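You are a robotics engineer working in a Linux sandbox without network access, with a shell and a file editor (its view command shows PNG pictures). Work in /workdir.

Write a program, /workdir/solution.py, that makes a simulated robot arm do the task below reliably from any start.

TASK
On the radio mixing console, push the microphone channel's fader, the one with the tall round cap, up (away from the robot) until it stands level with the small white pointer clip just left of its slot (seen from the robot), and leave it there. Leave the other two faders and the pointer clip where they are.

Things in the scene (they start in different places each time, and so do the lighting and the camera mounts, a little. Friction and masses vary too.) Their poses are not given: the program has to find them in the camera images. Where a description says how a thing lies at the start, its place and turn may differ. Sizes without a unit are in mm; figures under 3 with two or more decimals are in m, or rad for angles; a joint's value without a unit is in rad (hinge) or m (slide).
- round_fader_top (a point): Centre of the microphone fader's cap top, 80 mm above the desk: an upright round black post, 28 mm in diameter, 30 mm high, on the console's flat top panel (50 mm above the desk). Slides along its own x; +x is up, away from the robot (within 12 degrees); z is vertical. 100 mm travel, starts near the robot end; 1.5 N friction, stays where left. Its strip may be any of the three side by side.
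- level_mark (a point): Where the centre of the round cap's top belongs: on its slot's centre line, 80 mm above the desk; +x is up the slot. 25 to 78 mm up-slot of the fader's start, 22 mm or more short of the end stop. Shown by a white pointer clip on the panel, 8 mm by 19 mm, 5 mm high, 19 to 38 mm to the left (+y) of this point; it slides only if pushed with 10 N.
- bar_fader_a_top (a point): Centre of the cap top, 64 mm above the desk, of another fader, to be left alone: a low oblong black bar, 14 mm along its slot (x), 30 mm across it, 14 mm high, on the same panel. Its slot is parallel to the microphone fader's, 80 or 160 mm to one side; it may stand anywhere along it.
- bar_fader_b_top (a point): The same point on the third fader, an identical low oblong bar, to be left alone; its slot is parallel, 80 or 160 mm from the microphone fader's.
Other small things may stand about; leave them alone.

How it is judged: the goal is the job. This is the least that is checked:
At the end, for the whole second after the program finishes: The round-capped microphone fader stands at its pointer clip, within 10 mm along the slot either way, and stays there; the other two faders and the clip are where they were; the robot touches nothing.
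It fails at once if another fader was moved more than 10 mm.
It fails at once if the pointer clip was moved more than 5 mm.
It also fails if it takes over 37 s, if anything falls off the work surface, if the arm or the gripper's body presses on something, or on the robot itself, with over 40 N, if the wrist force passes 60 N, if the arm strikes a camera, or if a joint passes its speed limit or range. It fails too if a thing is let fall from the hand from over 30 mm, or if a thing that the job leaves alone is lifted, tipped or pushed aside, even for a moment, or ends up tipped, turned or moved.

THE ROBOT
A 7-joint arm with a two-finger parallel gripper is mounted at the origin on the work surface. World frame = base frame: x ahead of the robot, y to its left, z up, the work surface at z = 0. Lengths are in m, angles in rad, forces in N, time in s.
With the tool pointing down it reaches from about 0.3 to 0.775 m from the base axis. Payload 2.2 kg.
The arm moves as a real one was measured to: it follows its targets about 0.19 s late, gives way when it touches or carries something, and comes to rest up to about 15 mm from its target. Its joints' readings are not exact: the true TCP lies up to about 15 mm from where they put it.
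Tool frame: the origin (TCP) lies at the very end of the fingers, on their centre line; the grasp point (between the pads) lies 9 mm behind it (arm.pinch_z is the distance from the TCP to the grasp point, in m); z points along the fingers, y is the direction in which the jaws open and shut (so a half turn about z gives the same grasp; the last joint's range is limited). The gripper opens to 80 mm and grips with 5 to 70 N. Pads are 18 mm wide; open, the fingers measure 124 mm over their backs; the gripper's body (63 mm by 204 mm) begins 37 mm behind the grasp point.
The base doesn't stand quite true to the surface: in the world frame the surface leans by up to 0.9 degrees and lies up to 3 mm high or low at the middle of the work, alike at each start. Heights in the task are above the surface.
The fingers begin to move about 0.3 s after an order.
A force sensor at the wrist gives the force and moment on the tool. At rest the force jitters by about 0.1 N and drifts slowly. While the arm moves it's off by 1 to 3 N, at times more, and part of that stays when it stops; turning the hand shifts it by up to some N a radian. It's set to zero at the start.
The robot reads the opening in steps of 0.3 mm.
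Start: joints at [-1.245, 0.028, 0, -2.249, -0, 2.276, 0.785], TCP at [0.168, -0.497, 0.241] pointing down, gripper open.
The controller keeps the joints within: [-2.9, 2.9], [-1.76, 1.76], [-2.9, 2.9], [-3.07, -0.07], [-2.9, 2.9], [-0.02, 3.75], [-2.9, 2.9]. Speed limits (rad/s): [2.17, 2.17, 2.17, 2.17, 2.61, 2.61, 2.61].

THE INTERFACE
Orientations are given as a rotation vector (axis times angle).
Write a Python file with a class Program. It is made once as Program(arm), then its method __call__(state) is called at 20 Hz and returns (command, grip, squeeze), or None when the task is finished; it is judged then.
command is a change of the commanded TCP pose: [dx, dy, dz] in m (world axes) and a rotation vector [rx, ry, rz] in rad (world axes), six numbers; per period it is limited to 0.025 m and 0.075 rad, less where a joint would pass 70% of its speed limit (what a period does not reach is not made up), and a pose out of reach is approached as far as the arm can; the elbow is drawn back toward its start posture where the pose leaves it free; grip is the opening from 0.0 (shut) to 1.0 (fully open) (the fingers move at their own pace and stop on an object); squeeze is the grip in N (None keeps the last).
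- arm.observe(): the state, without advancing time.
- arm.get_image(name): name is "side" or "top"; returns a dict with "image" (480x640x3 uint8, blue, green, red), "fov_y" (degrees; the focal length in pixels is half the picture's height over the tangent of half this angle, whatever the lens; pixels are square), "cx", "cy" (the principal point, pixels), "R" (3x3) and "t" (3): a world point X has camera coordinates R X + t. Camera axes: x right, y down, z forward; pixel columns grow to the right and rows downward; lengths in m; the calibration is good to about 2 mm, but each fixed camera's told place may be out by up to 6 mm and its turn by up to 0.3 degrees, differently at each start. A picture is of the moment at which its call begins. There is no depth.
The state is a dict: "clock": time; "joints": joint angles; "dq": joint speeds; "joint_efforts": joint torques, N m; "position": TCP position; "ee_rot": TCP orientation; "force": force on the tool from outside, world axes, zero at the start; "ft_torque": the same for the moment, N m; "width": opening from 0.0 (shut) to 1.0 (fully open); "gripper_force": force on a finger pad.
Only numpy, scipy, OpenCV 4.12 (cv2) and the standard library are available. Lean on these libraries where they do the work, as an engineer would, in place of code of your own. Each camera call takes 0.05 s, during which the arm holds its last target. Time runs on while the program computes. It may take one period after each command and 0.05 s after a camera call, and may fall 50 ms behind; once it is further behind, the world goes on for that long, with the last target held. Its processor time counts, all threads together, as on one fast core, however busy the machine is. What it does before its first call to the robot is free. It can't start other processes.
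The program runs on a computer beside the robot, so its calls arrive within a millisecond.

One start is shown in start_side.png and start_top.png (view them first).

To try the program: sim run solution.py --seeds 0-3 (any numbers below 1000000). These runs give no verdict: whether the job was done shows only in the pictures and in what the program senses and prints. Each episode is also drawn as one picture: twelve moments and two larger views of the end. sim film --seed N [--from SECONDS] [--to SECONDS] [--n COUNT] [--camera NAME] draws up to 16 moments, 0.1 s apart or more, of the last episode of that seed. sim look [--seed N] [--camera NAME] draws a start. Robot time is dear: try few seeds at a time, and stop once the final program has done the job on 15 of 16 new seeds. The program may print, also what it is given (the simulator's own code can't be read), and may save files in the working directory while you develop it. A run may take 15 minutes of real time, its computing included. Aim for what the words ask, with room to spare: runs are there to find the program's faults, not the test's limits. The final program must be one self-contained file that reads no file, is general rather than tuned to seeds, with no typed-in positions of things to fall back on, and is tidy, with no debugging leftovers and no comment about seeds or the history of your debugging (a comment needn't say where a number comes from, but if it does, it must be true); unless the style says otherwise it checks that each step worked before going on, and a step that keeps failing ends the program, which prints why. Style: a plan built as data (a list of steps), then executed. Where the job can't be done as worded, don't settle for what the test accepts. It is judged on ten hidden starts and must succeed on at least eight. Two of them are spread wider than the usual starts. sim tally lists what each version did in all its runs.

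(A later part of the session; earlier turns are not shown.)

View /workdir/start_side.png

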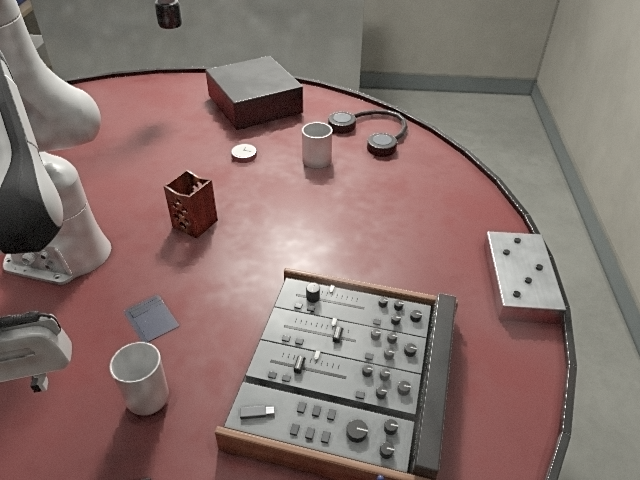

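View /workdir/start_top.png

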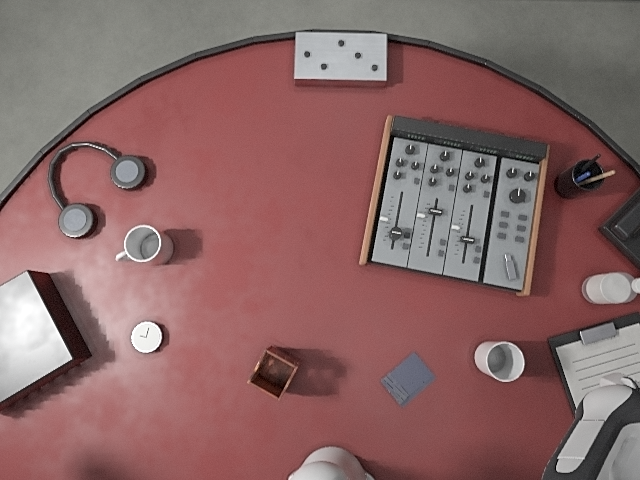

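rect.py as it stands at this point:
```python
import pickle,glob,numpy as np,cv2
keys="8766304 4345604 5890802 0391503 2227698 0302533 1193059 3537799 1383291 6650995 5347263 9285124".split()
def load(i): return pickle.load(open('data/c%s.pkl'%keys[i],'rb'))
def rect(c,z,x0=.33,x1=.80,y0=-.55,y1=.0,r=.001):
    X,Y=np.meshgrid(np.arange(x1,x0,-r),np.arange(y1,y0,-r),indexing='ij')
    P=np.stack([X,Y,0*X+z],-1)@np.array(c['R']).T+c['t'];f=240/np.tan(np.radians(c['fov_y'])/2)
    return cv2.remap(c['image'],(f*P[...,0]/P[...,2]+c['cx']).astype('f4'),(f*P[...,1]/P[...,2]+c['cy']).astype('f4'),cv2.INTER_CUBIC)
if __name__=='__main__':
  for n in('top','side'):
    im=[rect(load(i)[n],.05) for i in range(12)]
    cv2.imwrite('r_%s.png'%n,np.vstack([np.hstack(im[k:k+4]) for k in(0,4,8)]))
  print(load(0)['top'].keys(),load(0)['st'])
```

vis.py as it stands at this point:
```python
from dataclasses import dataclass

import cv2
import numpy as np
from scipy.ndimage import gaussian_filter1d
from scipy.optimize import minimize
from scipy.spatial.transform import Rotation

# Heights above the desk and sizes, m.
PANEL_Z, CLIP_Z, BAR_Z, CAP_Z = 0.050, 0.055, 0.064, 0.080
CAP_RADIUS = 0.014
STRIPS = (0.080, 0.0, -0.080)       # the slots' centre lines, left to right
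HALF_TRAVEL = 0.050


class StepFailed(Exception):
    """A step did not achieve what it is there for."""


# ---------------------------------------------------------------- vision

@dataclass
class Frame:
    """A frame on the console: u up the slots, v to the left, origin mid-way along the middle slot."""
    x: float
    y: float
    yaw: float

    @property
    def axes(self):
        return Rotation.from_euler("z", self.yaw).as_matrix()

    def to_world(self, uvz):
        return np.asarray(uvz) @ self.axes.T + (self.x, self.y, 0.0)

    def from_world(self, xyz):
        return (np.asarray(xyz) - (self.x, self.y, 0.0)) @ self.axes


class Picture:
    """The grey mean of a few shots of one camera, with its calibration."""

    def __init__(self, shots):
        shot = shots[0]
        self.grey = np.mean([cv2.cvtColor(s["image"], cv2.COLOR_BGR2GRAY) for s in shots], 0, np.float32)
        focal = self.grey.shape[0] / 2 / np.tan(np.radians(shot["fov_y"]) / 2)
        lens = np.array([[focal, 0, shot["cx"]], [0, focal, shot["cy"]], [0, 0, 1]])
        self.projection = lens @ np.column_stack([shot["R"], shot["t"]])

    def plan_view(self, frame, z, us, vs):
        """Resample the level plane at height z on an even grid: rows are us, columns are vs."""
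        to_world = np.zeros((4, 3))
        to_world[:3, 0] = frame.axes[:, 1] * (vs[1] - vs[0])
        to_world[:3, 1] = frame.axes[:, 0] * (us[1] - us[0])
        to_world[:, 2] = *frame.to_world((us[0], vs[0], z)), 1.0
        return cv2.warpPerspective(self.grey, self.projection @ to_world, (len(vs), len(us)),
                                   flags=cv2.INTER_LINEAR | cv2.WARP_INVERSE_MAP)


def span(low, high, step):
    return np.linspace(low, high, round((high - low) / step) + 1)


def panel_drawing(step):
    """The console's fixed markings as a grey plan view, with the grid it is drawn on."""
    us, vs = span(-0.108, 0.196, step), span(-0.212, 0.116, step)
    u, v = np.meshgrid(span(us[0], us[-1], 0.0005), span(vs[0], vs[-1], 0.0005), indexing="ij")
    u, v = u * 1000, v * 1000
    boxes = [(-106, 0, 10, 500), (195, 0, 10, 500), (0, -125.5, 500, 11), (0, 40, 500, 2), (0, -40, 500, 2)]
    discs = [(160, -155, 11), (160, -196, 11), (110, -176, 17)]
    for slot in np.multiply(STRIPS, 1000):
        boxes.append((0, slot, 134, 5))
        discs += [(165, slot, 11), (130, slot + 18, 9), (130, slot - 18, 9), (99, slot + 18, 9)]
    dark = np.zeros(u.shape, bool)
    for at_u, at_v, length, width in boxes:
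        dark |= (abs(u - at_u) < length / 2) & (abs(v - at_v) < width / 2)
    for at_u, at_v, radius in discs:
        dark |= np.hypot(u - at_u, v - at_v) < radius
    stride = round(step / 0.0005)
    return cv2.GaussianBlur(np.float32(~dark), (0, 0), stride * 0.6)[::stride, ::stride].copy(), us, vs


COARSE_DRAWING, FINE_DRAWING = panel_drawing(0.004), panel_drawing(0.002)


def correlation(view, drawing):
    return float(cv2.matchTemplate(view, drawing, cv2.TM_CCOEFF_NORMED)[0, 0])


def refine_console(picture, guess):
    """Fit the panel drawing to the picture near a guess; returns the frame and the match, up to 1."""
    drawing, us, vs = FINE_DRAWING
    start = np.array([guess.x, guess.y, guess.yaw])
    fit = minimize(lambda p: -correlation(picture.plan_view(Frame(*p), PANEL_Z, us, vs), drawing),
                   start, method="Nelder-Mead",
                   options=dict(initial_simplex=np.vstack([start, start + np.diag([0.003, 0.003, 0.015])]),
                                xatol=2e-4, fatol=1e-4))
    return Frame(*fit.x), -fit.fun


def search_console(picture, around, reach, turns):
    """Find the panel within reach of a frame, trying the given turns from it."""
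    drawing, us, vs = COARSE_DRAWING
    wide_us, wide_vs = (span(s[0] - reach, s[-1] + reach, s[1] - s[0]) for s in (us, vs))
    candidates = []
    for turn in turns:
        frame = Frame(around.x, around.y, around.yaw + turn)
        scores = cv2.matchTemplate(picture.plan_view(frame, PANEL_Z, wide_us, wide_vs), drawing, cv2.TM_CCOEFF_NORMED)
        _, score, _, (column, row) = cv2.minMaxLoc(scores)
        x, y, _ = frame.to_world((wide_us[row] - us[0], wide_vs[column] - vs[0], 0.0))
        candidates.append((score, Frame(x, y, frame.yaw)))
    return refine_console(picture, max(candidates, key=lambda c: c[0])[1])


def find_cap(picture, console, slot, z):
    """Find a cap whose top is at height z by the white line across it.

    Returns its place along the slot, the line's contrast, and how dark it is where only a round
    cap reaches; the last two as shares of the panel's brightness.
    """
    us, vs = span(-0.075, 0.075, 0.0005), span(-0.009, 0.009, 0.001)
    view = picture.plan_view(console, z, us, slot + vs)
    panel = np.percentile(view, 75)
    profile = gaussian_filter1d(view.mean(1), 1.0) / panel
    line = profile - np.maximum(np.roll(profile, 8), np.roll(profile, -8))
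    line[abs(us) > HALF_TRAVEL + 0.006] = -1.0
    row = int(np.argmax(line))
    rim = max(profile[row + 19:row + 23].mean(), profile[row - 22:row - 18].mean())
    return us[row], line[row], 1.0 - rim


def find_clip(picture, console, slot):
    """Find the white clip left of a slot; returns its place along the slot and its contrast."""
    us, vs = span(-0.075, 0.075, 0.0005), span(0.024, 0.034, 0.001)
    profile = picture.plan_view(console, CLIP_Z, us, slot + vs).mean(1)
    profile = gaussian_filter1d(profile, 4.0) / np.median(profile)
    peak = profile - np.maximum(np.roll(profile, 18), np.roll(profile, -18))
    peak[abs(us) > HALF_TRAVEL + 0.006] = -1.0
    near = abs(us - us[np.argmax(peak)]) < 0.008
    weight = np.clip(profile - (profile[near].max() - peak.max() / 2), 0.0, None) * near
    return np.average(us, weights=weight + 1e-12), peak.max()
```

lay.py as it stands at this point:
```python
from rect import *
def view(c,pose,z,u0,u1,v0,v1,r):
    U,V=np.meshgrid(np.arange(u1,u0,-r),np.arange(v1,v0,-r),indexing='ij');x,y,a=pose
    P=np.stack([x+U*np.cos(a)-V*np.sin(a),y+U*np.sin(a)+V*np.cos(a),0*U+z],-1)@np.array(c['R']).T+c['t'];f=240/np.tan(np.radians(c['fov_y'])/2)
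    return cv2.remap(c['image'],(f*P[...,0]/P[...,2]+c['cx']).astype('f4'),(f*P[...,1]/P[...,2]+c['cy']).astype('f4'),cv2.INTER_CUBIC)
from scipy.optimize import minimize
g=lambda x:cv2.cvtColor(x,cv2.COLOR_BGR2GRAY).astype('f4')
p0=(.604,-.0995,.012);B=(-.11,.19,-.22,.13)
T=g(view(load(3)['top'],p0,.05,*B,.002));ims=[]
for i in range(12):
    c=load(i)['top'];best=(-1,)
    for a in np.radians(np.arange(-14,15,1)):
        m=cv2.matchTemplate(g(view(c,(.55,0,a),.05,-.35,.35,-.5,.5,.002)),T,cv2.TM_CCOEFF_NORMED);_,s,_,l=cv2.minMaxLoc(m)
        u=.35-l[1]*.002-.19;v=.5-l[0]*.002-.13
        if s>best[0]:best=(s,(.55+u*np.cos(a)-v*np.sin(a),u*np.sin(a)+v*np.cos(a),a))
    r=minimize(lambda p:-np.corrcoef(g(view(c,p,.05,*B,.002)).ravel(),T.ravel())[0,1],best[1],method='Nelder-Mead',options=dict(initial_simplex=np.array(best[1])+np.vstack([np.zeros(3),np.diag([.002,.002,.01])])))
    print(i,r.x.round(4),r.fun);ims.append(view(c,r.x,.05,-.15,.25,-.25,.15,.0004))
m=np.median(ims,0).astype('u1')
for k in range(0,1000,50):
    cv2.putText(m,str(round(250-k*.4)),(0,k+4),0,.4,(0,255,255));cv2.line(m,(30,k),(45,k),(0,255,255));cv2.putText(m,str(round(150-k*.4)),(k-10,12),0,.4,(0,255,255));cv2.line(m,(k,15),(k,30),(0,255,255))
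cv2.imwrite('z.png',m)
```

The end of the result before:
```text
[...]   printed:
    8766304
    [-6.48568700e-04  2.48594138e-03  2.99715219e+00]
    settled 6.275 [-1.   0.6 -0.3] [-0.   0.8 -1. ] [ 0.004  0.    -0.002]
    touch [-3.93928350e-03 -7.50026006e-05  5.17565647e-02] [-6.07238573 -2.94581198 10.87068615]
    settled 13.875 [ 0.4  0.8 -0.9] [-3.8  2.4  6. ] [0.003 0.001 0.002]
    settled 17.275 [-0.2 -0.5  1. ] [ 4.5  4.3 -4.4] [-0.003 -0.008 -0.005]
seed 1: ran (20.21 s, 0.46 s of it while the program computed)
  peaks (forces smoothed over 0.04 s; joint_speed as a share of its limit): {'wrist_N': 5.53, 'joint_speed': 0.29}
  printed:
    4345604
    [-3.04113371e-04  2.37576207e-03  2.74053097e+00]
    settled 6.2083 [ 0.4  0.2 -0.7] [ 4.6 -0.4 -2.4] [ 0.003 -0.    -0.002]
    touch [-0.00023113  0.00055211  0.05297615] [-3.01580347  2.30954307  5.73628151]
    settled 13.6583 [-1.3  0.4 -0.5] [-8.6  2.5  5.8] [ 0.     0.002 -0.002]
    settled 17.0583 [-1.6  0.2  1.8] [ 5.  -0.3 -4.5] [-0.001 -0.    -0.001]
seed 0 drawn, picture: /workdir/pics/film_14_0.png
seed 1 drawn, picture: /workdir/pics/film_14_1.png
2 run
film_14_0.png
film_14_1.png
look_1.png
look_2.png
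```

```bash
cd /workdir; cat > t2.py <<'E'
from vis import *
import pickle,sys
import matplotlib; matplotlib.use('Agg'); import matplotlib.pyplot as plt
E
python3 t2.py; cat > t2.py <<'E'
from vis import *
import pickle,sys
np.set_printoptions(suppress=True,linewidth=200,precision=1)
rows=[]
for k in sys.argv[1:]:
    log,sh,info=pickle.load(open('data/e%s.pkl'%k,'rb'));row=[]
    for n in('hover','shut','touch','push'):
        p=Picture([sh[n]['side']]);st=sh[n]['st'];q=p.projection@np.r_[st['position'],1];q=q[:2]/q[2]
        x,y=int(q[0])-60,int(q[1])-70
        im=cv2.resize(sh[n]['side']['image'][y:y+120,x:x+120],None,fx=4,fy=4,interpolation=cv2.INTER_CUBIC)
        R=Rotation.from_rotvec(st['ee_rot']).as_matrix()
        for a in(-1,1):
          for b in(-1,1):
            q=p.projection@np.r_[st['position']+R@(.009*b,a*.04*st['width'],0),1];q=q[:2]/q[2]
            cv2.circle(im,tuple(((q-(x,y)+.5)*4).astype(int)),2,(0,0,255),-1)
        row.append(im)
    rows.append(np.hstack(row))
cv2.imwrite('z.png',np.vstack(rows))
L=np.array(log)
for l in L[(L[:,0]>9)][::2]:print('%.2f'%l[0],l[1:4]*1e3,(l[4:7]-l[1:4])*1e3,l[7:10])
print(L[-1,13:])
E
python3 t2.py 8766304 4345604
```

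View /workdir/z.png

View /workdir/pics/film_14_0.png

```text
9.01 [ 557.1 -150.1  110. ] [ 4.5 -0.4 -5.4] [-1.   1.7  0.3]
9.11 [ 557.1 -150.2  109.9] [  4.5  -0.4 -10.2] [-0.8  1.5  0.4]
9.21 [ 557.3 -150.2  109. ] [  4.3  -0.4 -15.5] [-0.9  1.6  0.8]
9.31 [ 557.5 -150.2  106.1] [  4.1  -0.4 -19.4] [-0.7  2.   0.4]
9.41 [ 557.5 -150.1  100.9] [  4.1  -0.4 -20.6] [-0.7  2.   0.1]
9.51 [ 557.3 -150.    94.1] [  4.3  -0.6 -18.6] [-0.8  1.6  0.2]
9.61 [ 556.8 -149.8   86.9] [  4.8  -0.7 -14. ] [-0.9  1.9  0.2]
9.71 [ 556.3 -149.7   80.6] [ 5.3 -0.9 -8. ] [-0.6  1.9  0.1]
9.81 [ 556.  -149.6   76.3] [ 5.6 -0.9 -3.7] [-0.8  1.4  0.1]
9.91 [ 556.2 -149.7   74.5] [ 5.4 -0.8 -2. ] [-1.   1.6 -0.3]
10.01 [ 556.7 -149.8   74.5] [ 4.9 -0.7 -2. ] [-0.9  1.6 -0.1]
10.11 [ 557.3 -150.    74.9] [ 4.3 -0.6 -3.2] [-0.9  1.7  0.4]
10.21 [ 557.6 -150.    75.1] [ 4.  -0.6 -5. ] [-0.7  1.7  0.3]
10.31 [ 557.5 -150.    75. ] [ 4.1 -0.6 -6.5] [-0.6  1.6  0.1]
10.41 [ 557.4 -149.9   74.4] [ 4.2 -0.6 -7.5] [-0.6  1.6  0.3]
10.51 [ 557.3 -149.9   73.2] [ 4.3 -0.7 -7.8] [-0.3  1.6  0.4]
10.61 [ 557.1 -149.8   71.5] [ 4.4 -0.7 -7.8] [-0.3  1.8 -0.1]
10.71 [ 557.  -149.8   69.7] [ 4.6 -0.8 -7.6] [-0.5  1.6  0.2]
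10.81 [ 556.8 -149.7   68. ] [ 4.8 -0.8 -7.4] [-0.8  1.7  0. ]
10.91 [ 556.7 -149.7   66.3] [ 4.9 -0.9 -7.4] [-0.3  1.8  0.2]
11.01 [ 556.7 -149.7   64.8] [ 4.9 -0.9 -7.4] [-0.7  1.6  0. ]
11.11 [ 556.7 -149.7   63.2] [ 4.8 -0.9 -7.5] [-0.5  1.9  0.2]
11.21 [ 556.8 -149.7   61.7] [ 4.8 -0.9 -7.5] [-0.7  1.6  0.4]
11.31 [ 556.8 -149.6   60.1] [ 4.8 -0.9 -7.5] [-0.7  1.7  0.1]
11.41 [ 556.8 -149.6   58.5] [ 4.8 -0.9 -7.5] [-0.4  1.6 -0.3]
11.51 [ 556.8 -149.6   56.9] [ 4.8 -0.9 -7.6] [-0.4  1.4 -0. ]
11.61 [ 556.8 -149.6   55.3] [ 4.8 -0.9 -7.6] [-0.9  1.6  0.1]
11.71 [ 556.8 -149.6   53.8] [ 4.8 -0.9 -7.6] [-0.6  1.4 -0.1]
11.91 [ 557.1 -149.7   53. ] [ 4.5 -0.9 -5.1] [-2.7  2.1  3. ]
12.01 [ 557.1 -149.7   53. ] [ 4.5 -0.9 -0.5] [-2.8  1.9  3.4]
12.11 [ 557.1 -149.7   53. ] [ 4.4 -0.9  5.2] [-3.4  2.   2.9]
12.21 [ 557.8 -149.9   53.5] [ 3.8 -0.7  9.3] [-0.9  1.8  0. ]
12.31 [ 559.7 -150.3   54.8] [ 1.9 -0.2  9.7] [-0.6  1.7 -0. ]
12.41 [ 561.6 -150.8   56.9] [-0.1  0.3  7.6] [-0.8  1.5  0.4]
12.51 [ 562.8 -151.1   59. ] [-1.2  0.6  5.6] [-0.9  1.8  0.7]
12.61 [ 563.3 -151.3   60.2] [-1.7  0.7  4.4] [-0.7  2.   0.4]
12.71 [ 563.5 -151.3   60.5] [-3.4  1.   5.6] [-0.7  1.8  0.6]
12.81 [ 563.5 -151.3   60.5] [-5.   1.3  7.1] [-0.8  2.   0.3]
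12.91 [ 563.6 -151.5   60.8] [-6.7  1.7  8.3] [-0.7  1.9  0. ]
13.01 [ 563.9 -151.7   61.7] [-8.6  2.3  8.8] [-0.8  1.4  0.3]
13.11 [ 563.7 -151.7   62.8] [-10.    2.7   8.8] [-0.8  2.   0.3]
13.21 [ 563.1 -151.7   64.2] [-10.9   3.    8.2] [-0.8  1.7  0.6]
13.31 [ 562.3 -151.6   65.6] [-11.5   3.3   7.2] [-0.3  1.9  0.2]
13.41 [ 561.3 -151.3   66.6] [-11.6   3.3   6.3] [-0.6  1.4  0. ]
13.51 [ 560.1 -151.    67.3] [-11.1   3.2   5.6] [-0.6  1.9  0.5]
13.61 [ 558.8 -150.7   67.5] [-10.4   3.1   5.2] [-0.4  1.6  0. ]
13.81 [ 557.  -150.3   67.4] [-8.3  2.6  5.3] [-0.4  1.7 -0.3]
13.91 [ 556.7 -150.2   67.4] [-7.   2.5  5.4] [-0.5  1.7 -0.1]
14.01 [ 556.6 -150.2   67.4] [-5.5  2.4  5.4] [-0.5  1.8 -0.2]
14.11 [ 556.7 -150.1   67.4] [-3.5  2.1  5.4] [-0.5  1.7  0. ]
14.21 [ 556.7 -149.9   67.4] [-1.   1.7  5.4] [-0.6  1.8  0. ]
14.31 [ 556.8 -149.6   67.4] [1.9 1.2 5.3] [-0.5  1.9 -0. ]
14.41 [ 557.4 -149.3   67.8] [4.7 0.7 4.9] [-0.9  1.9 -0.3]
14.51 [ 558.8 -149.3   69.1] [6.8 0.3 3.6] [-0.8  2.1 -0.4]
14.61 [ 561.  -149.3   71.1] [8.4 0.1 1.7] [-0.7  1.9  0.1]
14.71 [ 563.6 -149.4   73.4] [ 9.8 -0.1 -0.6] [-0.7  1.8  0.1]
14.81 [ 566.6 -149.5   75.3] [10.7 -0.3 -2.5] [-0.7  1.6 -0.1]
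14.91 [ 569.9 -149.7   76.3] [11.1 -0.4 -3.5] [-0.9  1.7  0.4]
15.01 [ 573.5 -149.9   76.5] [11.2 -0.5 -3.7] [-0.8  1.1  0.3]
15.11 [ 577.2 -150.2   76.2] [10.8 -0.4 -3.5] [-0.8  1.1  0.2]
15.21 [ 580.8 -150.5   75.9] [10.2 -0.3 -3.2] [-0.9  1.4 -0.3]
15.31 [ 584.3 -150.8   75.7] [ 9.2 -0.2 -2.9] [-0.8  1.9 -0.4]
15.41 [ 587.5 -151.1   75.5] [ 8.1 -0.1 -2.8] [-0.5  1.6  0.2]
15.51 [ 590.2 -151.4   75.4] [ 6.9  0.1 -2.6] [-1.6  1.8  0.9]
15.61 [ 591.3 -151.5   75.3] [ 6.7  0.1 -2.5] [-2.2  1.8  0.3]
15.71 [ 592.3 -151.6   75.2] [ 6.   0.2 -2.4] [-2.6  2.   0.7]
15.81 [ 593.3 -151.7   75.2] [ 5.   0.3 -2.4] [-2.2  2.1  0.6]
15.91 [ 594.  -151.8   75.2] [ 4.3  0.4 -2.4] [-2.4  2.2  0.7]
16.01 [ 594.4 -151.8   75.2] [ 3.9  0.4 -2.4] [-2.5  1.8  0.9]
16.11 [ 594.5 -151.8   75.2] [ 6.8 -0.1 -4.4] [-2.6  1.6  1. ]
16.21 [ 594.7 -151.8   75.1] [ 9.5 -0.6 -6.3] [-2.8  1.9  1.2]
16.31 [ 596.1 -152.    75. ] [10.7 -0.9 -8.2] [-2.6  2.4  1.7]
16.41 [ 598.4 -152.2   74.4] [10.6 -1.1 -9.3] [-2.5  2.1  1.9]
16.51 [ 601.  -152.5   72.9] [ 9.7 -1.1 -9.4] [-2.6  1.9  1.6]
16.61 [ 603.3 -152.9   70.8] [ 8.4 -1.  -8.4] [-2.2  2.2  1.7]
16.71 [ 605.2 -153.3   68.7] [ 7.  -0.8 -6.8] [-2.3  2.2  1.5]
16.81 [ 606.6 -153.7   66.9] [ 5.7 -0.5 -5.1] [-2.3  2.3  1.6]
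16.91 [ 607.7 -153.9   65.8] [ 4.5 -0.3 -3.7] [-2.1  2.1  1.3]
17.01 [ 608.3 -154.1   65.3] [ 3.6 -0.1 -2.8] [-2.2  2.1  1.6]
17.21 [ 608.6 -154.2   65.2] [ 1.9  0.1 -2.8] [-2.3  2.4  1.3]
17.31 [ 608.6 -154.2   65.2] [-1.7  0.4 -2.8] [-2.   2.4  1. ]
17.41 [ 608.5 -154.2   65.2] [-6.7  0.8 -2.8] [-2.1  2.5  0.9]
17.51 [ 608.4 -154.3   65.1] [-11.5   1.2  -2.7] [-0.7  2.   0.1]
17.61 [ 606.8 -154.7   64. ] [-13.6   1.9  -1.6] [-0.9  1.8  0.5]
17.71 [ 603.6 -155.    61.6] [-11.7   2.3   0.8] [-0.4  2.1 -0.2]
17.81 [ 600.2 -154.9   59.1] [-8.3  2.2  6. ] [-0.7  1.7  0.1]
17.91 [ 598.1 -154.7   57.9] [-6.2  2.  14.8] [-0.6  1.8 -0.2]
18.01 [ 597.8 -154.6   59.1] [-5.9  1.9 25. ] [-0.9  1.9 -0.5]
18.11 [ 599.2 -155.    63.8] [-7.3  2.3 33.6] [-0.3  1.8 -0.5]
18.21 [ 601.3 -155.6   72.5] [-9.4  2.9 38.4] [-0.5  1.8 -0.6]
18.31 [ 602.4 -156.    84.6] [-10.5   3.3  37.6] [-0.4  1.7 -0.7]
18.41 [ 603.1 -156.3   98.9] [-11.2   3.6  30.8] [0.  1.2 0. ]
18.51 [ 603.3 -156.4  113. ] [-11.4   3.8  19.5] [-0.9  1.7  0.6]
18.61 [ 603.  -156.4  124. ] [-11.1   3.7   8.4] [-0.5  2.   0.8]
18.71 [ 602.2 -156.3  130.1] [-10.3   3.6   2.3] [-0.5  1.1  0.7]
[-0.3  0.5  0.  -1.9 -0.   2.4 -0.9]
Traceback (most recent call last):
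  File "/workdir/t2.py", line 3, in <module>
    import matplotlib; matplotlib.use('Agg'); import matplotlib.pyplot as plt
    ^^^^^^^^^^^^^^^^^
ModuleNotFoundError: No module named 'matplotlib'
```

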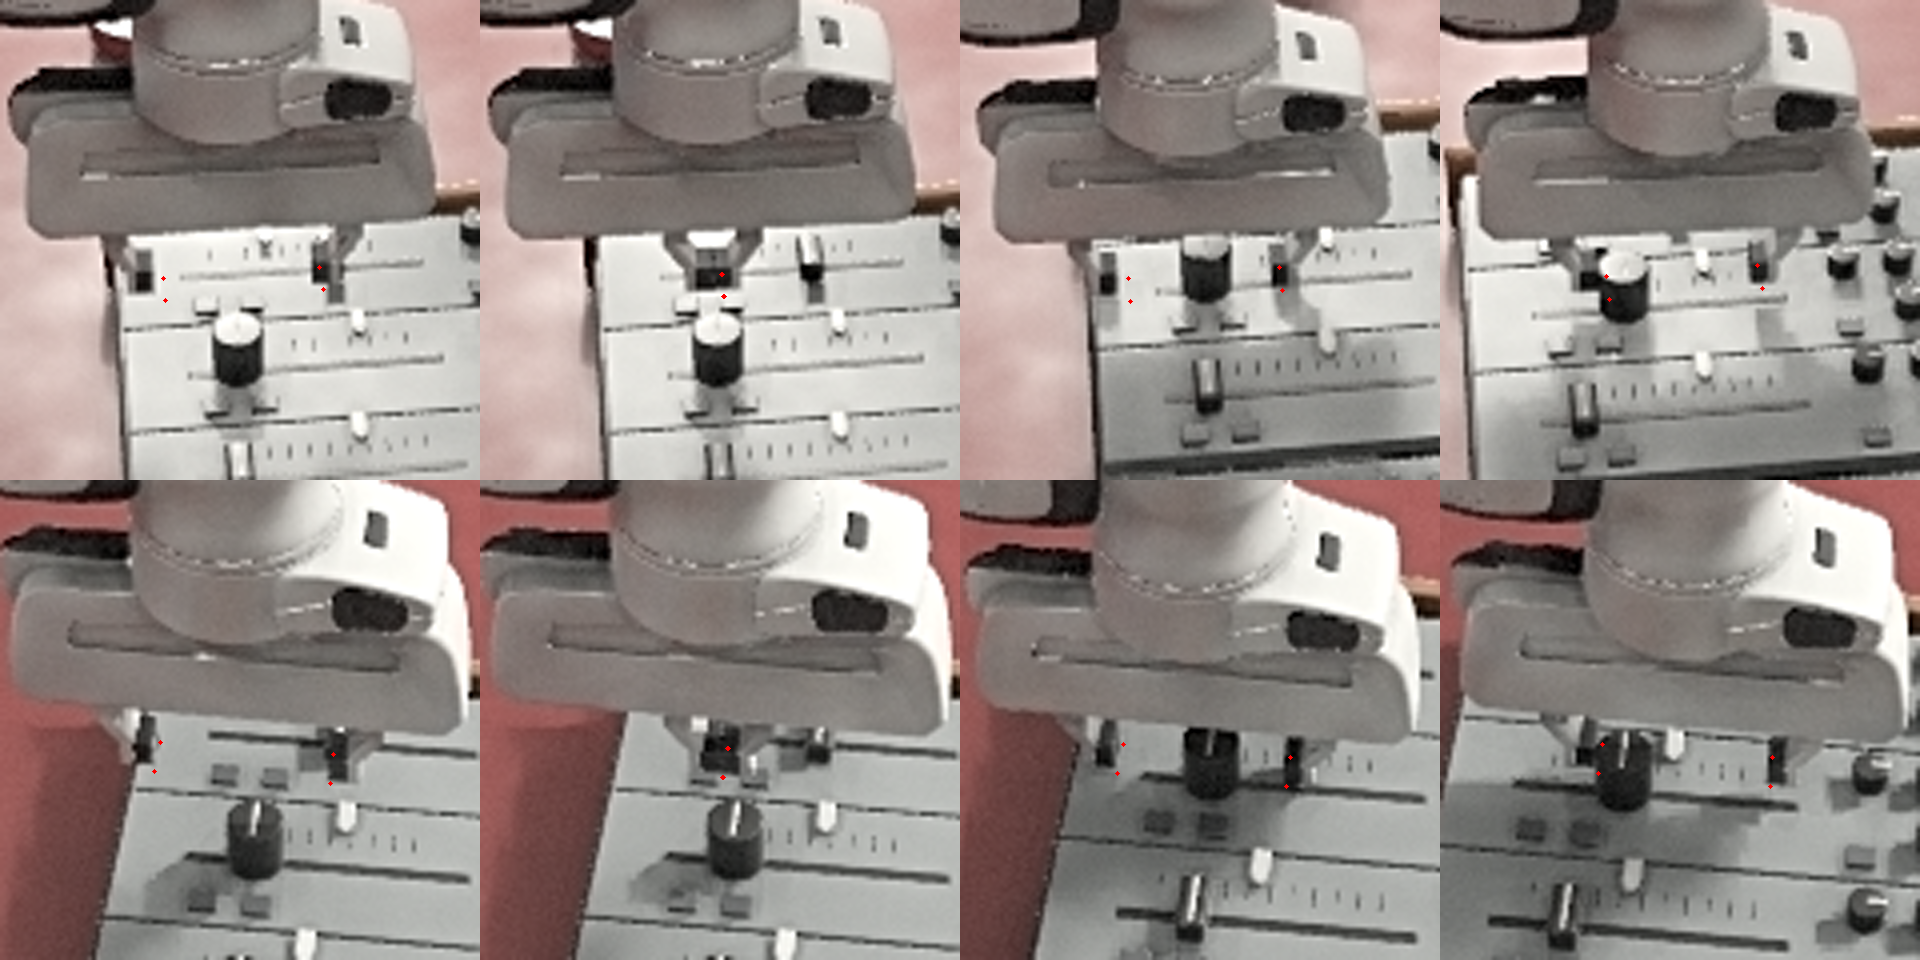

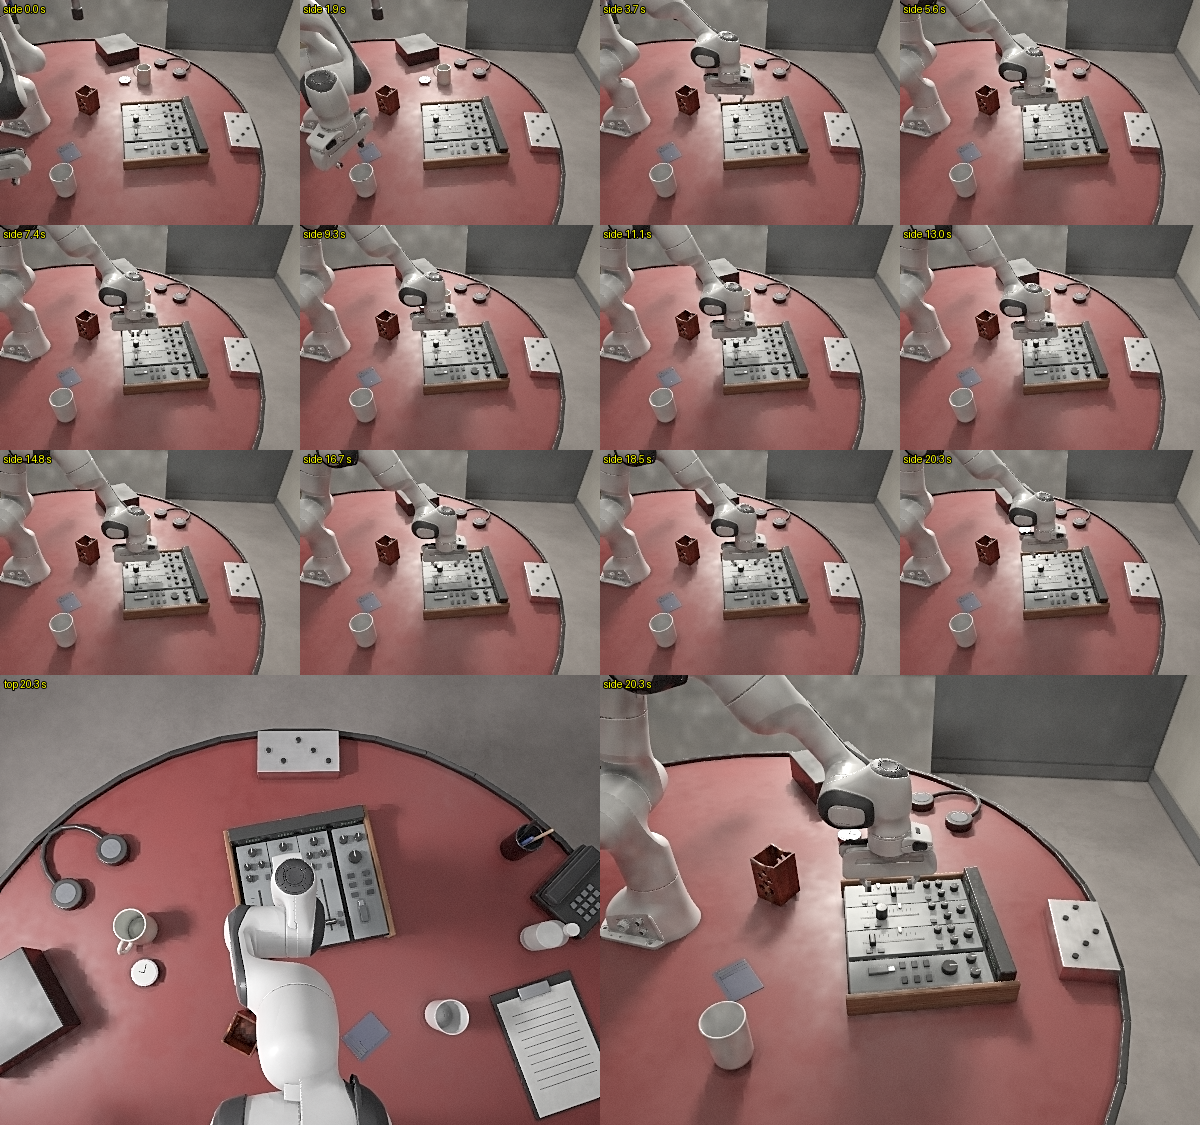

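```bash
cd /workdir; cat > solution.py <<'E'
"""Push the round-capped fader of a mixing console up to its pointer clip.

The top camera finds the console, the round cap and its clip. The shut fingers touch a bare spot
of the panel and the side camera sights them there, which ties the arm's readings to the console.
The open jaws are then lowered around the cap, one behind it and one ahead, and a pad pushes it
along the slot. The top camera checks the result; what is left over is pushed out the same way.
"""
from collections import deque
from dataclasses import dataclass
from typing import Callable

import cv2
import numpy as np
from scipy.ndimage import gaussian_filter1d, map_coordinates
from scipy.optimize import minimize
from scipy.spatial.transform import Rotation

# The console, m; heights are above the desk.
PANEL_Z, CLIP_Z, CAP_Z = 0.050, 0.055, 0.080
CAP_RADIUS = 0.014
SLOTS = (0.080, 0.0, -0.080)        # centre lines, left to right
HALF_TRAVEL = 0.050
BARE_SPOTS = ((0.045, -0.011), (0.030, -0.011), (0.055, -0.008))    # on a strip, from its slot's middle

# The robot.
PERIOD = 0.05
LAG_PERIODS = 4
HALF_OPENING = 0.040
PAD_HALF_WIDTH = 0.009
WORKSPACE_MIDDLE, WORKSPACE_REACH = (0.53, 0.0), 0.36
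OPEN, SHUT, SQUEEZE = 1.0, 0.0, 10.0

# The job.
TRAVEL_Z, HOVER_Z, PUSH_Z = 0.200, 0.105, 0.065     # fingertip heights
TOUCH_FORCE, BLOCKED_FORCE = 3.0, 12.0
LEVEL_TOLERANCE = 0.0025
LAST_RETRY_TIME = 26.0              # s; a later retry would not end within the time limit


class StepFailed(Exception):
    """A step did not achieve what it is there for."""


def require(condition, why):
    if not condition:
        raise StepFailed(why)


# ---------------------------------------------------------------- vision

@dataclass
class Frame:
    """A frame on the console: u up the slots, v to the left, origin half-way along the middle slot."""
    x: float
    y: float
    yaw: float

    @property
    def axes(self):
        return Rotation.from_euler("z", self.yaw).as_matrix()

    def to_world(self, uvz):
        return np.asarray(uvz) @ self.axes.T + (self.x, self.y, 0.0)

    def from_world(self, xyz):
        return (np.asarray(xyz) - (self.x, self.y, 0.0)) @ self.axes


class Picture:
    """The grey mean of a few shots of one camera, with its calibration."""

    def __init__(self, shots):
        shot = shots[0]
        self.grey = np.mean([cv2.cvtColor(s["image"], cv2.COLOR_BGR2GRAY) for s in shots], 0, np.float32)
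        focal = self.grey.shape[0] / 2 / np.tan(np.radians(shot["fov_y"]) / 2)
        lens = np.array([[focal, 0, shot["cx"]], [0, focal, shot["cy"]], [0, 0, 1]])
        self.projection = lens @ np.column_stack([shot["R"], shot["t"]])

    def sample(self, points):
        """The brightness seen at world points."""
        column, row, depth = np.moveaxis(points @ self.projection[:, :3].T + self.projection[:, 3], -1, 0)
        return map_coordinates(self.grey, [row / depth, column / depth], order=1, mode="nearest")

    def plan_view(self, frame, z, us, vs):
        """Resample the level plane at height z on an even grid: rows are us, columns are vs."""
        to_world = np.zeros((4, 3))
        to_world[:3, 0] = frame.axes[:, 1] * (vs[1] - vs[0])
        to_world[:3, 1] = frame.axes[:, 0] * (us[1] - us[0])
        to_world[:, 2] = *frame.to_world((us[0], vs[0], z)), 1.0
        return cv2.warpPerspective(self.grey, self.projection @ to_world, (len(vs), len(us)),
                                   flags=cv2.INTER_LINEAR | cv2.WARP_INVERSE_MAP)


def span(low, high, step):
    return np.linspace(low, high, round((high - low) / step) + 1)


def lattice(us, vs, zs):
    return np.stack(np.meshgrid(us, vs, zs, indexing="ij"), -1).reshape(-1, 3)


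def panel_drawing(step):
    """The panel's fixed dark markings (edges, seams, slots, knobs) as a plan view, with its grid."""
    boxes = [(-106, 0, 10, 500), (195, 0, 10, 500), (0, -125.5, 500, 11), (0, 40, 500, 2), (0, -40, 500, 2)]
    discs = [(160, -155, 11), (160, -196, 11), (110, -176, 17)]
    for slot in np.multiply(SLOTS, 1000):
        boxes.append((0, slot, 134, 5))
        discs += [(165, slot, 11), (130, slot + 18, 9), (130, slot - 18, 9), (99, slot + 18, 9)]
    u, v = np.meshgrid(span(-108, 196, 0.5), span(-212, 116, 0.5), indexing="ij")     # mm, like the shapes
    dark = np.zeros(u.shape, bool)
    for at_u, at_v, length, width in boxes:
        dark |= (abs(u - at_u) < length / 2) & (abs(v - at_v) < width / 2)
    for at_u, at_v, radius in discs:
        dark |= np.hypot(u - at_u, v - at_v) < radius
    stride = round(step / 0.0005)
    drawing = cv2.GaussianBlur(np.float32(~dark), (0, 0), stride * 0.6)[::stride, ::stride].copy()
    return drawing, u[::stride, 0] / 1000, v[0, ::stride] / 1000


COARSE_DRAWING, FINE_DRAWING = panel_drawing(0.004), panel_drawing(0.002)


def refine_console(picture, guess):
    """Fit the panel drawing to the picture near a guess; returns the frame and the match, up to 1."""
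    drawing, us, vs = FINE_DRAWING

    def mismatch(pose):
        view = picture.plan_view(Frame(*pose), PANEL_Z, us, vs)
        return -float(cv2.matchTemplate(view, drawing, cv2.TM_CCOEFF_NORMED)[0, 0])

    start = np.array([guess.x, guess.y, guess.yaw])
    simplex = np.vstack([start, start + np.diag([0.003, 0.003, 0.015])])
    fit = minimize(mismatch, start, method="Nelder-Mead",
                   options=dict(initial_simplex=simplex, xatol=2e-4, fatol=1e-4))
    return Frame(*fit.x), -fit.fun


def find_console(picture, around, reach, turns):
    """Find the panel within reach of a frame, trying the given turns from it."""
    drawing, us, vs = COARSE_DRAWING
    wide_us, wide_vs = (span(s[0] - reach, s[-1] + reach, s[1] - s[0]) for s in (us, vs))
    candidates = []
    for turn in turns:
        frame = Frame(around.x, around.y, around.yaw + turn)
        view = picture.plan_view(frame, PANEL_Z, wide_us, wide_vs)
        _, score, _, (column, row) = cv2.minMaxLoc(cv2.matchTemplate(view, drawing, cv2.TM_CCOEFF_NORMED))
        x, y, _ = frame.to_world((wide_us[row] - us[0], wide_vs[column] - vs[0], 0.0))
        candidates.append((score, Frame(x, y, frame.yaw)))
    return refine_console(picture, max(candidates, key=lambda c: c[0])[1])


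@dataclass
class Strip:
    """What the top camera shows of one channel; contrasts are shares of the panel's brightness."""
    cap: float              # u of the cap, its top taken to be as high as the round one's
    cap_contrast: float
    roundness: float        # how dark it is where only a round cap reaches
    clip: float             # u of the pointer clip
    clip_contrast: float


def read_strip(picture, console, slot):
    """Find a strip's cap, by the white line across its top, and its white clip."""
    step = 0.0005
    us = span(-0.075, 0.075, step)

    def profile(z, vs):
        return picture.plan_view(console, z, us, slot + vs).mean(1)

    def ridge(values, half_width):
        """The row that stands out most against both its sides, and by how much."""
        shift = round(half_width / step)
        height = values - np.maximum(np.roll(values, shift), np.roll(values, -shift))
        height[abs(us) > HALF_TRAVEL + 0.006] = -np.inf
        return int(np.argmax(height)), height.max()

    beside = profile(CLIP_Z, span(0.024, 0.034, 0.001))
    panel = np.median(beside)
    beside = gaussian_filter1d(beside / panel, 4.0)
    clip_row, clip_contrast = ridge(beside, 0.009)
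    weights = np.clip(beside - beside[clip_row] + clip_contrast / 2, 1e-9, None) * (abs(us - us[clip_row]) < 0.008)

    cap_row, cap_contrast = ridge(gaussian_filter1d(profile(CAP_Z, span(-0.009, 0.009, 0.001)) / panel, 1.0), 0.004)
    flanks = (profile(CAP_Z, span(0.005, 0.008, 0.001)) + profile(CAP_Z, span(-0.008, -0.005, 0.001))) / 2 / panel
    rim = np.interp(us[cap_row] + np.array([-0.010, 0.010]), us, flanks).max()
    return Strip(us[cap_row], cap_contrast, 1.0 - rim, np.average(us, weights=weights), clip_contrast)


def find_fingertips(picture, empty, console, near):
    """Find the shut fingertips standing on the panel, seen from the console's right.

    They show as a dark block that the empty picture lacks, with lighter panel before it and on both
    sides. Returns their place (u, v) and the weakest of those three contrasts.
    """
    face = -PAD_HALF_WIDTH
    heights = span(0.002, 0.010, 0.002)
    parts = [lattice(span(-0.006, 0.006, 0.002), [face], heights),
             lattice(span(-0.006, 0.006, 0.002), face - span(0.002, 0.006, 0.002), [0.0]),
             lattice([-0.012, -0.010], [face], heights),
             lattice([0.010, 0.012], [face], heights)]
    reach = span(-0.028, 0.028, 0.001)
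    places = lattice(near[0] + reach, near[1] + reach, [PANEL_Z])
    shades = []
    for part in parts:
        points = console.to_world(places[:, None] + part)
        shades.append(np.log((picture.sample(points) + 10) / (empty.sample(points) + 10)).mean(1))
    contrasts = np.array(shades[1:]) - shades[0]
    best = np.argmax(contrasts.mean(0) + contrasts.min(0))
    return places[best, :2], contrasts[:, best].min()


# ---------------------------------------------------------------- motion

class Hand:
    """Keeps the tool upright on a moving reference. Motions are generators of one command a period."""

    GAIN, TRIM_GAIN, TURN_TRIM_GAIN, MAX_TRIM = 0.4, 0.16, 0.05, 0.025

    def __init__(self, state):
        self.state = state
        self.grip = OPEN
        self.reference = np.array(state["position"], float)
        heading = Rotation.from_rotvec(state["ee_rot"]).apply([1, 0, 0])
        self.yaw = np.arctan2(heading[1], heading[0])
        self.sent = self.reference.copy()
        self.trim = np.zeros(3)
        self.history = deque([(self.reference, self.yaw)] * LAG_PERIODS, LAG_PERIODS)

    @property
    def position(self):
        return np.asarray(self.state["position"])

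    @property
    def force(self):
        return np.asarray(self.state["force"])

    def track(self, reference, yaw=None):
        """The command that moves the reference on, and works against the arm's friction and sag."""
        yaw = self.yaw if yaw is None else yaw
        due, due_yaw = self.history[0]
        error = due - self.position
        upright = Rotation.from_euler("xz", [np.pi, due_yaw])
        turn = self.TURN_TRIM_GAIN * (upright * Rotation.from_rotvec(self.state["ee_rot"]).inv()).as_rotvec()
        turn[2] += yaw - self.yaw
        self.trim = np.clip(self.trim + self.TRIM_GAIN * error, -self.MAX_TRIM, self.MAX_TRIM)
        shift = np.clip(reference + self.trim + self.GAIN * error - self.sent, -0.024, 0.024)
        self.sent = self.sent + shift
        self.reference, self.yaw = np.array(reference), yaw
        self.history.append((self.reference, yaw))
        return np.concatenate([shift, turn])

    def hold(self, seconds):
        for _ in range(round(seconds / PERIOD)):
            yield self.track(self.reference)

    @staticmethod
    def ease(seconds):
        return (1 - np.cos(np.linspace(0, np.pi, round(seconds / PERIOD) + 1)[1:])) / 2

    def move(self, goal, speed):
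        """Go straight to the goal; fails if something is in the way."""
        start, free = self.reference, self.force
        for share in self.ease(max(0.4, np.linalg.norm(goal - start) / speed)):
            yield self.track(start + share * (goal - start))
            require(np.linalg.norm(self.force - free) < BLOCKED_FORCE, "the hand ran into something")

    def lift(self, z):
        """Go straight up to a height, whatever the hand feels."""
        start = self.reference
        rise = np.array([0.0, 0.0, max(0.0, z - start[2])])
        for share in self.ease(max(0.4, rise[2] / 0.15)):
            yield self.track(start + share * rise)

    def swing(self, goal, yaw):
        """Go to the goal on an arc about the base, turning the hand on the way."""
        start, end = (np.array([np.hypot(*p[:2]), np.arctan2(p[1], p[0]), p[2], a])
                      for p, a in ((self.reference, self.yaw), (goal, yaw)))
        seconds = max(0.4, np.linalg.norm(goal - self.reference) / 0.24, abs(yaw - self.yaw) / 0.9)
        for share in self.ease(seconds):
            radius, bearing, z, turn = start + share * (end - start)
            yield self.track(np.array([radius * np.cos(bearing), radius * np.sin(bearing), z]), turn)

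    def settle(self, tolerance):
        """Wait until the hand is at its reference."""
        yield from self.hold(0.2)
        for _ in range(40):
            if np.linalg.norm(self.reference - self.position) < tolerance:
                return
            yield self.track(self.reference)
        raise StepFailed("the hand did not reach its place")

    def set_jaws(self, grip):
        self.grip = grip
        for _ in range(40):
            if abs(self.state["width"] - grip) < 0.02:
                return
            yield self.track(self.reference)
        raise StepFailed("the jaws did not open or shut")


# ---------------------------------------------------------------- the job

class Job:
    """The steps, and what they have found out so far. A step raises StepFailed if it did not work."""

    def __init__(self, arm, hand):
        self.arm, self.hand = arm, hand
        self.top_frame = self.side_frame = self.frame = None    # the console by each camera, and their mean
        self.empty_side = None                                  # side picture without the hand
        self.slot = self.first_look = None
        self.cap = self.mark = None                             # u of the round cap, and where it belongs
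        self.offset = np.zeros(3)                               # true TCP less its reading, in (u, v, z)
        self.touches = 0
        self.pushed_to = None                                   # u the cap should have after the last push

    def photograph(self, camera):
        return Picture([self.arm.get_image(camera) for _ in range(2)])

    def read_strips(self, picture):
        return {slot: read_strip(picture, self.top_frame, slot) for slot in SLOTS}

    def place(self, u, v, z):
        """The reading that puts the TCP at a place on the console."""
        return self.frame.to_world(np.array([u, v, z]) - self.offset)

    def tcp(self):
        """The TCP's place on the console."""
        return self.frame.from_world(self.hand.position) + self.offset

    def rise(self):
        yield from self.hand.lift(HOVER_Z - self.offset[2])

    def fly_over(self, u, v, z):
        """Go over the caps to a place, the jaws' line along the slots."""
        if self.tcp()[2] < HOVER_Z - 0.01:
            yield from self.rise()
        yield from self.hand.swing(self.place(u, v, z), self.frame.yaw + np.pi / 2)

    def survey(self):
        yield from self.hand.hold(PERIOD)
        top, self.empty_side = self.photograph("top"), self.photograph("side")
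        turns = np.radians(span(-21, 21, 3))
        self.top_frame, match = find_console(top, Frame(*WORKSPACE_MIDDLE, 0.0), WORKSPACE_REACH, turns)
        require(match > 0.5, "the top camera does not show the console")
        self.side_frame, match = find_console(self.empty_side, self.top_frame, 0.028, [0.0])
        require(match > 0.3, "the side camera does not show the console")
        self.frame = Frame((self.top_frame.x + self.side_frame.x) / 2,
                           (self.top_frame.y + self.side_frame.y) / 2, self.top_frame.yaw)

        strips = self.first_look = self.read_strips(top)
        runner_up, self.slot = sorted(SLOTS, key=lambda slot: strips[slot].roundness)[-2:]
        mic = strips[self.slot]
        require(mic.cap_contrast > 0.12 and mic.roundness > strips[runner_up].roundness + 0.08,
                "no cap stands out as the round one")
        require(mic.clip_contrast > 0.06 and mic.clip > mic.cap, "no pointer clip is seen up-slot of the round cap")
        self.cap, self.mark = mic.cap, mic.clip
        print(f"round cap on strip {SLOTS.index(self.slot) + 1} from the left, "
              f"{(self.mark - self.cap) * 1000:.1f} mm below its clip")

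    def touch_panel(self):
        hand = self.hand
        u, v = BARE_SPOTS[self.touches % len(BARE_SPOTS)] + np.array([0.0, self.slot])
        self.touches += 1
        hand.grip = SHUT
        if self.tcp()[2] > TRAVEL_Z:
            yield from self.fly_over(u, v, TRAVEL_Z)
        else:
            yield from self.fly_over(u, v, HOVER_Z)
        yield from hand.set_jaws(SHUT)
        yield from hand.move(self.place(u, v, PANEL_Z + 0.025), 0.11)
        yield from hand.settle(0.004)
        recent = deque([hand.force[2]], 8)
        while hand.force[2] - np.median(recent) < TOUCH_FORCE:
            require(self.tcp()[2] > PANEL_Z - 0.025, "the fingers did not meet the panel")
            recent.append(hand.force[2])
            yield hand.track(hand.reference - (0.0, 0.0, 0.014 * PERIOD))
        self.offset[2] = PANEL_Z - hand.position[2]
        hand.history.extend([(hand.position, hand.yaw)] * LAG_PERIODS)
        yield hand.track(hand.position)

    def sight_fingertips(self):
        yield from self.hand.hold(PERIOD)
        reading = self.frame.from_world(self.hand.position)[:2]
        seen, contrast = find_fingertips(self.photograph("side"), self.empty_side, self.side_frame, reading)
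        require(contrast > 0.12, "the side camera does not show the fingertips")
        self.offset[:2] = seen - reading
        print(f"fingertips lie {np.round(self.offset * 1000, 1)} mm (up-slot, left, up) from their reading")

    def straddle_cap(self):
        yield from self.fly_over(*self.tcp()[:2], max(HOVER_Z, self.tcp()[2])) if False else ()
        self.hand.grip = OPEN
        yield from self.fly_over(self.cap, self.slot, HOVER_Z)
        yield from self.hand.set_jaws(OPEN)
        yield from self.hand.settle(0.005)
        yield from self.hand.move(self.place(self.cap, self.slot, PUSH_Z), 0.05)
        yield from self.hand.settle(0.004)

    def push_cap(self):
        hand = self.hand
        sign = np.sign(self.mark - self.cap)
        ahead = sign * self.frame.axes[:, 0]
        trail = sign * (HALF_OPENING - CAP_RADIUS)      # the pushed cap's centre trails the TCP by this
        goal = self.place(self.mark + trail, self.slot, PUSH_Z)
        free, speed = hand.force, 0.0
        while (remaining := (goal - hand.position) @ ahead) > 0.0007:
            require(np.linalg.norm(hand.force - free) < BLOCKED_FORCE, "the fader is blocked")
            require((hand.reference - goal) @ ahead < 0.015, "the hand lags too far behind")
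            speed = min(speed + 0.005, np.clip(1.6 * remaining - 0.003, 0.005, 0.04))
            yield hand.track(hand.reference + ahead * speed * PERIOD)
        furthest = remaining
        for command in hand.move(goal - 0.022 * ahead, 0.045):
            yield command
            furthest = min(furthest, (goal - hand.position) @ ahead)
        self.pushed_to = self.mark - sign * furthest
        yield from hand.settle(0.008)

    def withdraw(self):
        """Take the hand out of the top camera's way, on the side nearer the middle of the desk."""
        yield from self.hand.lift(HOVER_Z + 0.03 - self.offset[2])
        yield from self.fly_over(-0.04, -np.copysign(0.27, self.frame.y), TRAVEL_Z - 0.02)
        yield from self.hand.settle(0.012)

    def inspect(self):
        yield from self.hand.hold(PERIOD)
        strips = self.read_strips(self.photograph("top"))
        mic = strips[self.slot]
        require(mic.cap_contrast > self.first_look[self.slot].cap_contrast / 3, "the round cap is not seen")
        if self.pushed_to is not None and abs(mic.cap - self.cap) > 0.001:
            self.offset[0] += np.clip(mic.cap - self.pushed_to, -0.012, 0.012)
        self.cap, self.pushed_to = mic.cap, None
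        others = [strips[slot].cap - self.first_look[slot].cap for slot in SLOTS if slot != self.slot]
        print(f"cap {(self.cap - self.mark) * 1000:+.1f} mm from level; the other faders moved "
              f"{np.round(np.multiply(others, 1000), 1)} mm, the clip {(mic.clip - self.mark) * 1000:.1f} mm")
        require(abs(self.cap - self.mark) < LEVEL_TOLERANCE, "the cap is not level with its clip")


@dataclass(frozen=True)
class Step:
    name: str
    action: Callable
    retry_from: str         # the step to go back to if this one fails
    tries: int = 3


PLAN = [
    Step("survey", Job.survey, retry_from="survey"),
    Step("touch panel", Job.touch_panel, retry_from="touch panel"),
    Step("sight fingertips", Job.sight_fingertips, retry_from="touch panel"),
    Step("straddle cap", Job.straddle_cap, retry_from="touch panel", tries=2),
    Step("push cap", Job.push_cap, retry_from="withdraw", tries=2),
    Step("withdraw", Job.withdraw, retry_from="withdraw", tries=2),
    Step("inspect", Job.inspect, retry_from="straddle cap"),
]


class Program:
    def __init__(self, arm):
        self.hand = Hand(arm.observe())
        self.job = Job(arm, self.hand)
        self.commands = self.execute(PLAN)

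    def __call__(self, state):
        self.hand.state = state
        command = next(self.commands, None)
        return None if command is None else (command, self.hand.grip, SQUEEZE)

    def execute(self, plan):
        names = [step.name for step in plan]
        failures = dict.fromkeys(names, 0)
        index = 0
        while index < len(plan):
            step = plan[index]
            try:
                yield from step.action(self.job)
                index += 1
            except StepFailed as why:
                failures[step.name] += 1
                print(f"{step.name} failed: {why}")
                if failures[step.name] >= step.tries or self.hand.state["clock"] > LAST_RETRY_TIME:
                    print(f"giving up at '{step.name}': no tries or time left")
                    yield from self.job.rise()
                    return
                index = names.index(step.retry_from)
        print("done")
E
sed -i '/if False else ()/d' solution.py
cat > mk.sh <<'E'
cat solution.py > dbg.py; cat >> dbg.py <<'F'

import pickle
_P=Program
class _Arm:
    def __init__(s,a): s.a=a;s.shots=[]
    def observe(s): return s.a.observe()
    def get_image(s,n):
        r=s.a.get_image(n);s.shots.append((n,r));return r
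class Program(_P):
    def __init__(s,arm):
        s.a=_Arm(arm);super().__init__(s.a);s.log=[]
    def __call__(s,st):
        r=super().__call__(st);j=s.job
        if j.frame: s.log.append(np.r_[st['clock'],j.tcp(),j.frame.from_world(s.hand.reference)+j.offset,s.hand.trim,st['force'],st['width']])
        if r is None:
            k=int(abs(np.sum(s.a.shots[0][1]['t']))*1e9)%10**7;print('key',k)
            f=lambda F:F and (F.x,F.y,F.yaw)
            pickle.dump(dict(log=np.array(s.log),shots=s.a.shots,top=f(j.top_frame),side=f(j.side_frame),slot=j.slot,mark=j.mark),open('/workdir/data/d%d.pkl'%k,'wb'))
        return r
F
E
sh mk.sh; python3 -c "
from solution import *
from rect import load
for i in range(12):
    d=load(i);p=Picture([d['top']]);c,s=find_console(p,Frame(.53,0,0),.36,np.radians(span(-21,21,3)))
    print(i,round(s,2),[round(float(read_strip(p,c,v).roundness),2) for v in SLOTS])
" && sim run dbg.py --seeds 10-11
```

```text
0 0.8 [0.08, 0.48, 0.13]
1 0.74 [0.05, 0.31, 0.37]
2 0.8 [0.1, 0.44, 0.24]
3 0.79 [0.07, 0.13, 0.46]
4 0.78 [0.45, 0.18, 0.09]
5 0.79 [0.17, 0.1, 0.45]
6 0.77 [0.2, 0.13, 0.39]
7 0.79 [0.36, 0.24, 0.42]
8 0.79 [0.49, 0.09, 0.06]
9 0.8 [0.1, 0.23, 0.51]
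10 0.78 [0.15, 0.4, 0.13]
11 0.79 [0.39, 0.5, 0.1]
seed 10: ran (18.34 s, 0.99 s of it while the program computed)
  peaks (forces smoothed over 0.04 s; joint_speed as a share of its limit): {'wrist_N': 6.5, 'joint_speed': 0.44}
  printed:
    round cap on strip 2 from the left, 33.7 mm below its clip
    fingertips lie [-9.  13.  -2.4] mm (up-slot, left, up) from their reading
    cap +1.3 mm from level; the other faders moved [0. 0.] mm, the clip 0.3 mm
    done
    key 5347263
seed 11: ran (18.24 s, 0.29 s of it while the program computed)
  peaks (forces smoothed over 0.04 s; joint_speed as a share of its limit): {'wrist_N': 7.94, 'joint_speed': 0.35}
  printed:
    round cap on strip 2 from the left, 31.9 mm below its clip
    fingertips lie [-11.    4.   -1.2] mm (up-slot, left, up) from their reading
    cap +1.1 mm from level; the other faders moved [0. 0.] mm, the clip 0.0 mm
    done
    key 9285124
seed 10 drawn, picture: /workdir/pics/film_16_10.png
seed 11 drawn, picture: /workdir/pics/film_16_11.png
2 run
```

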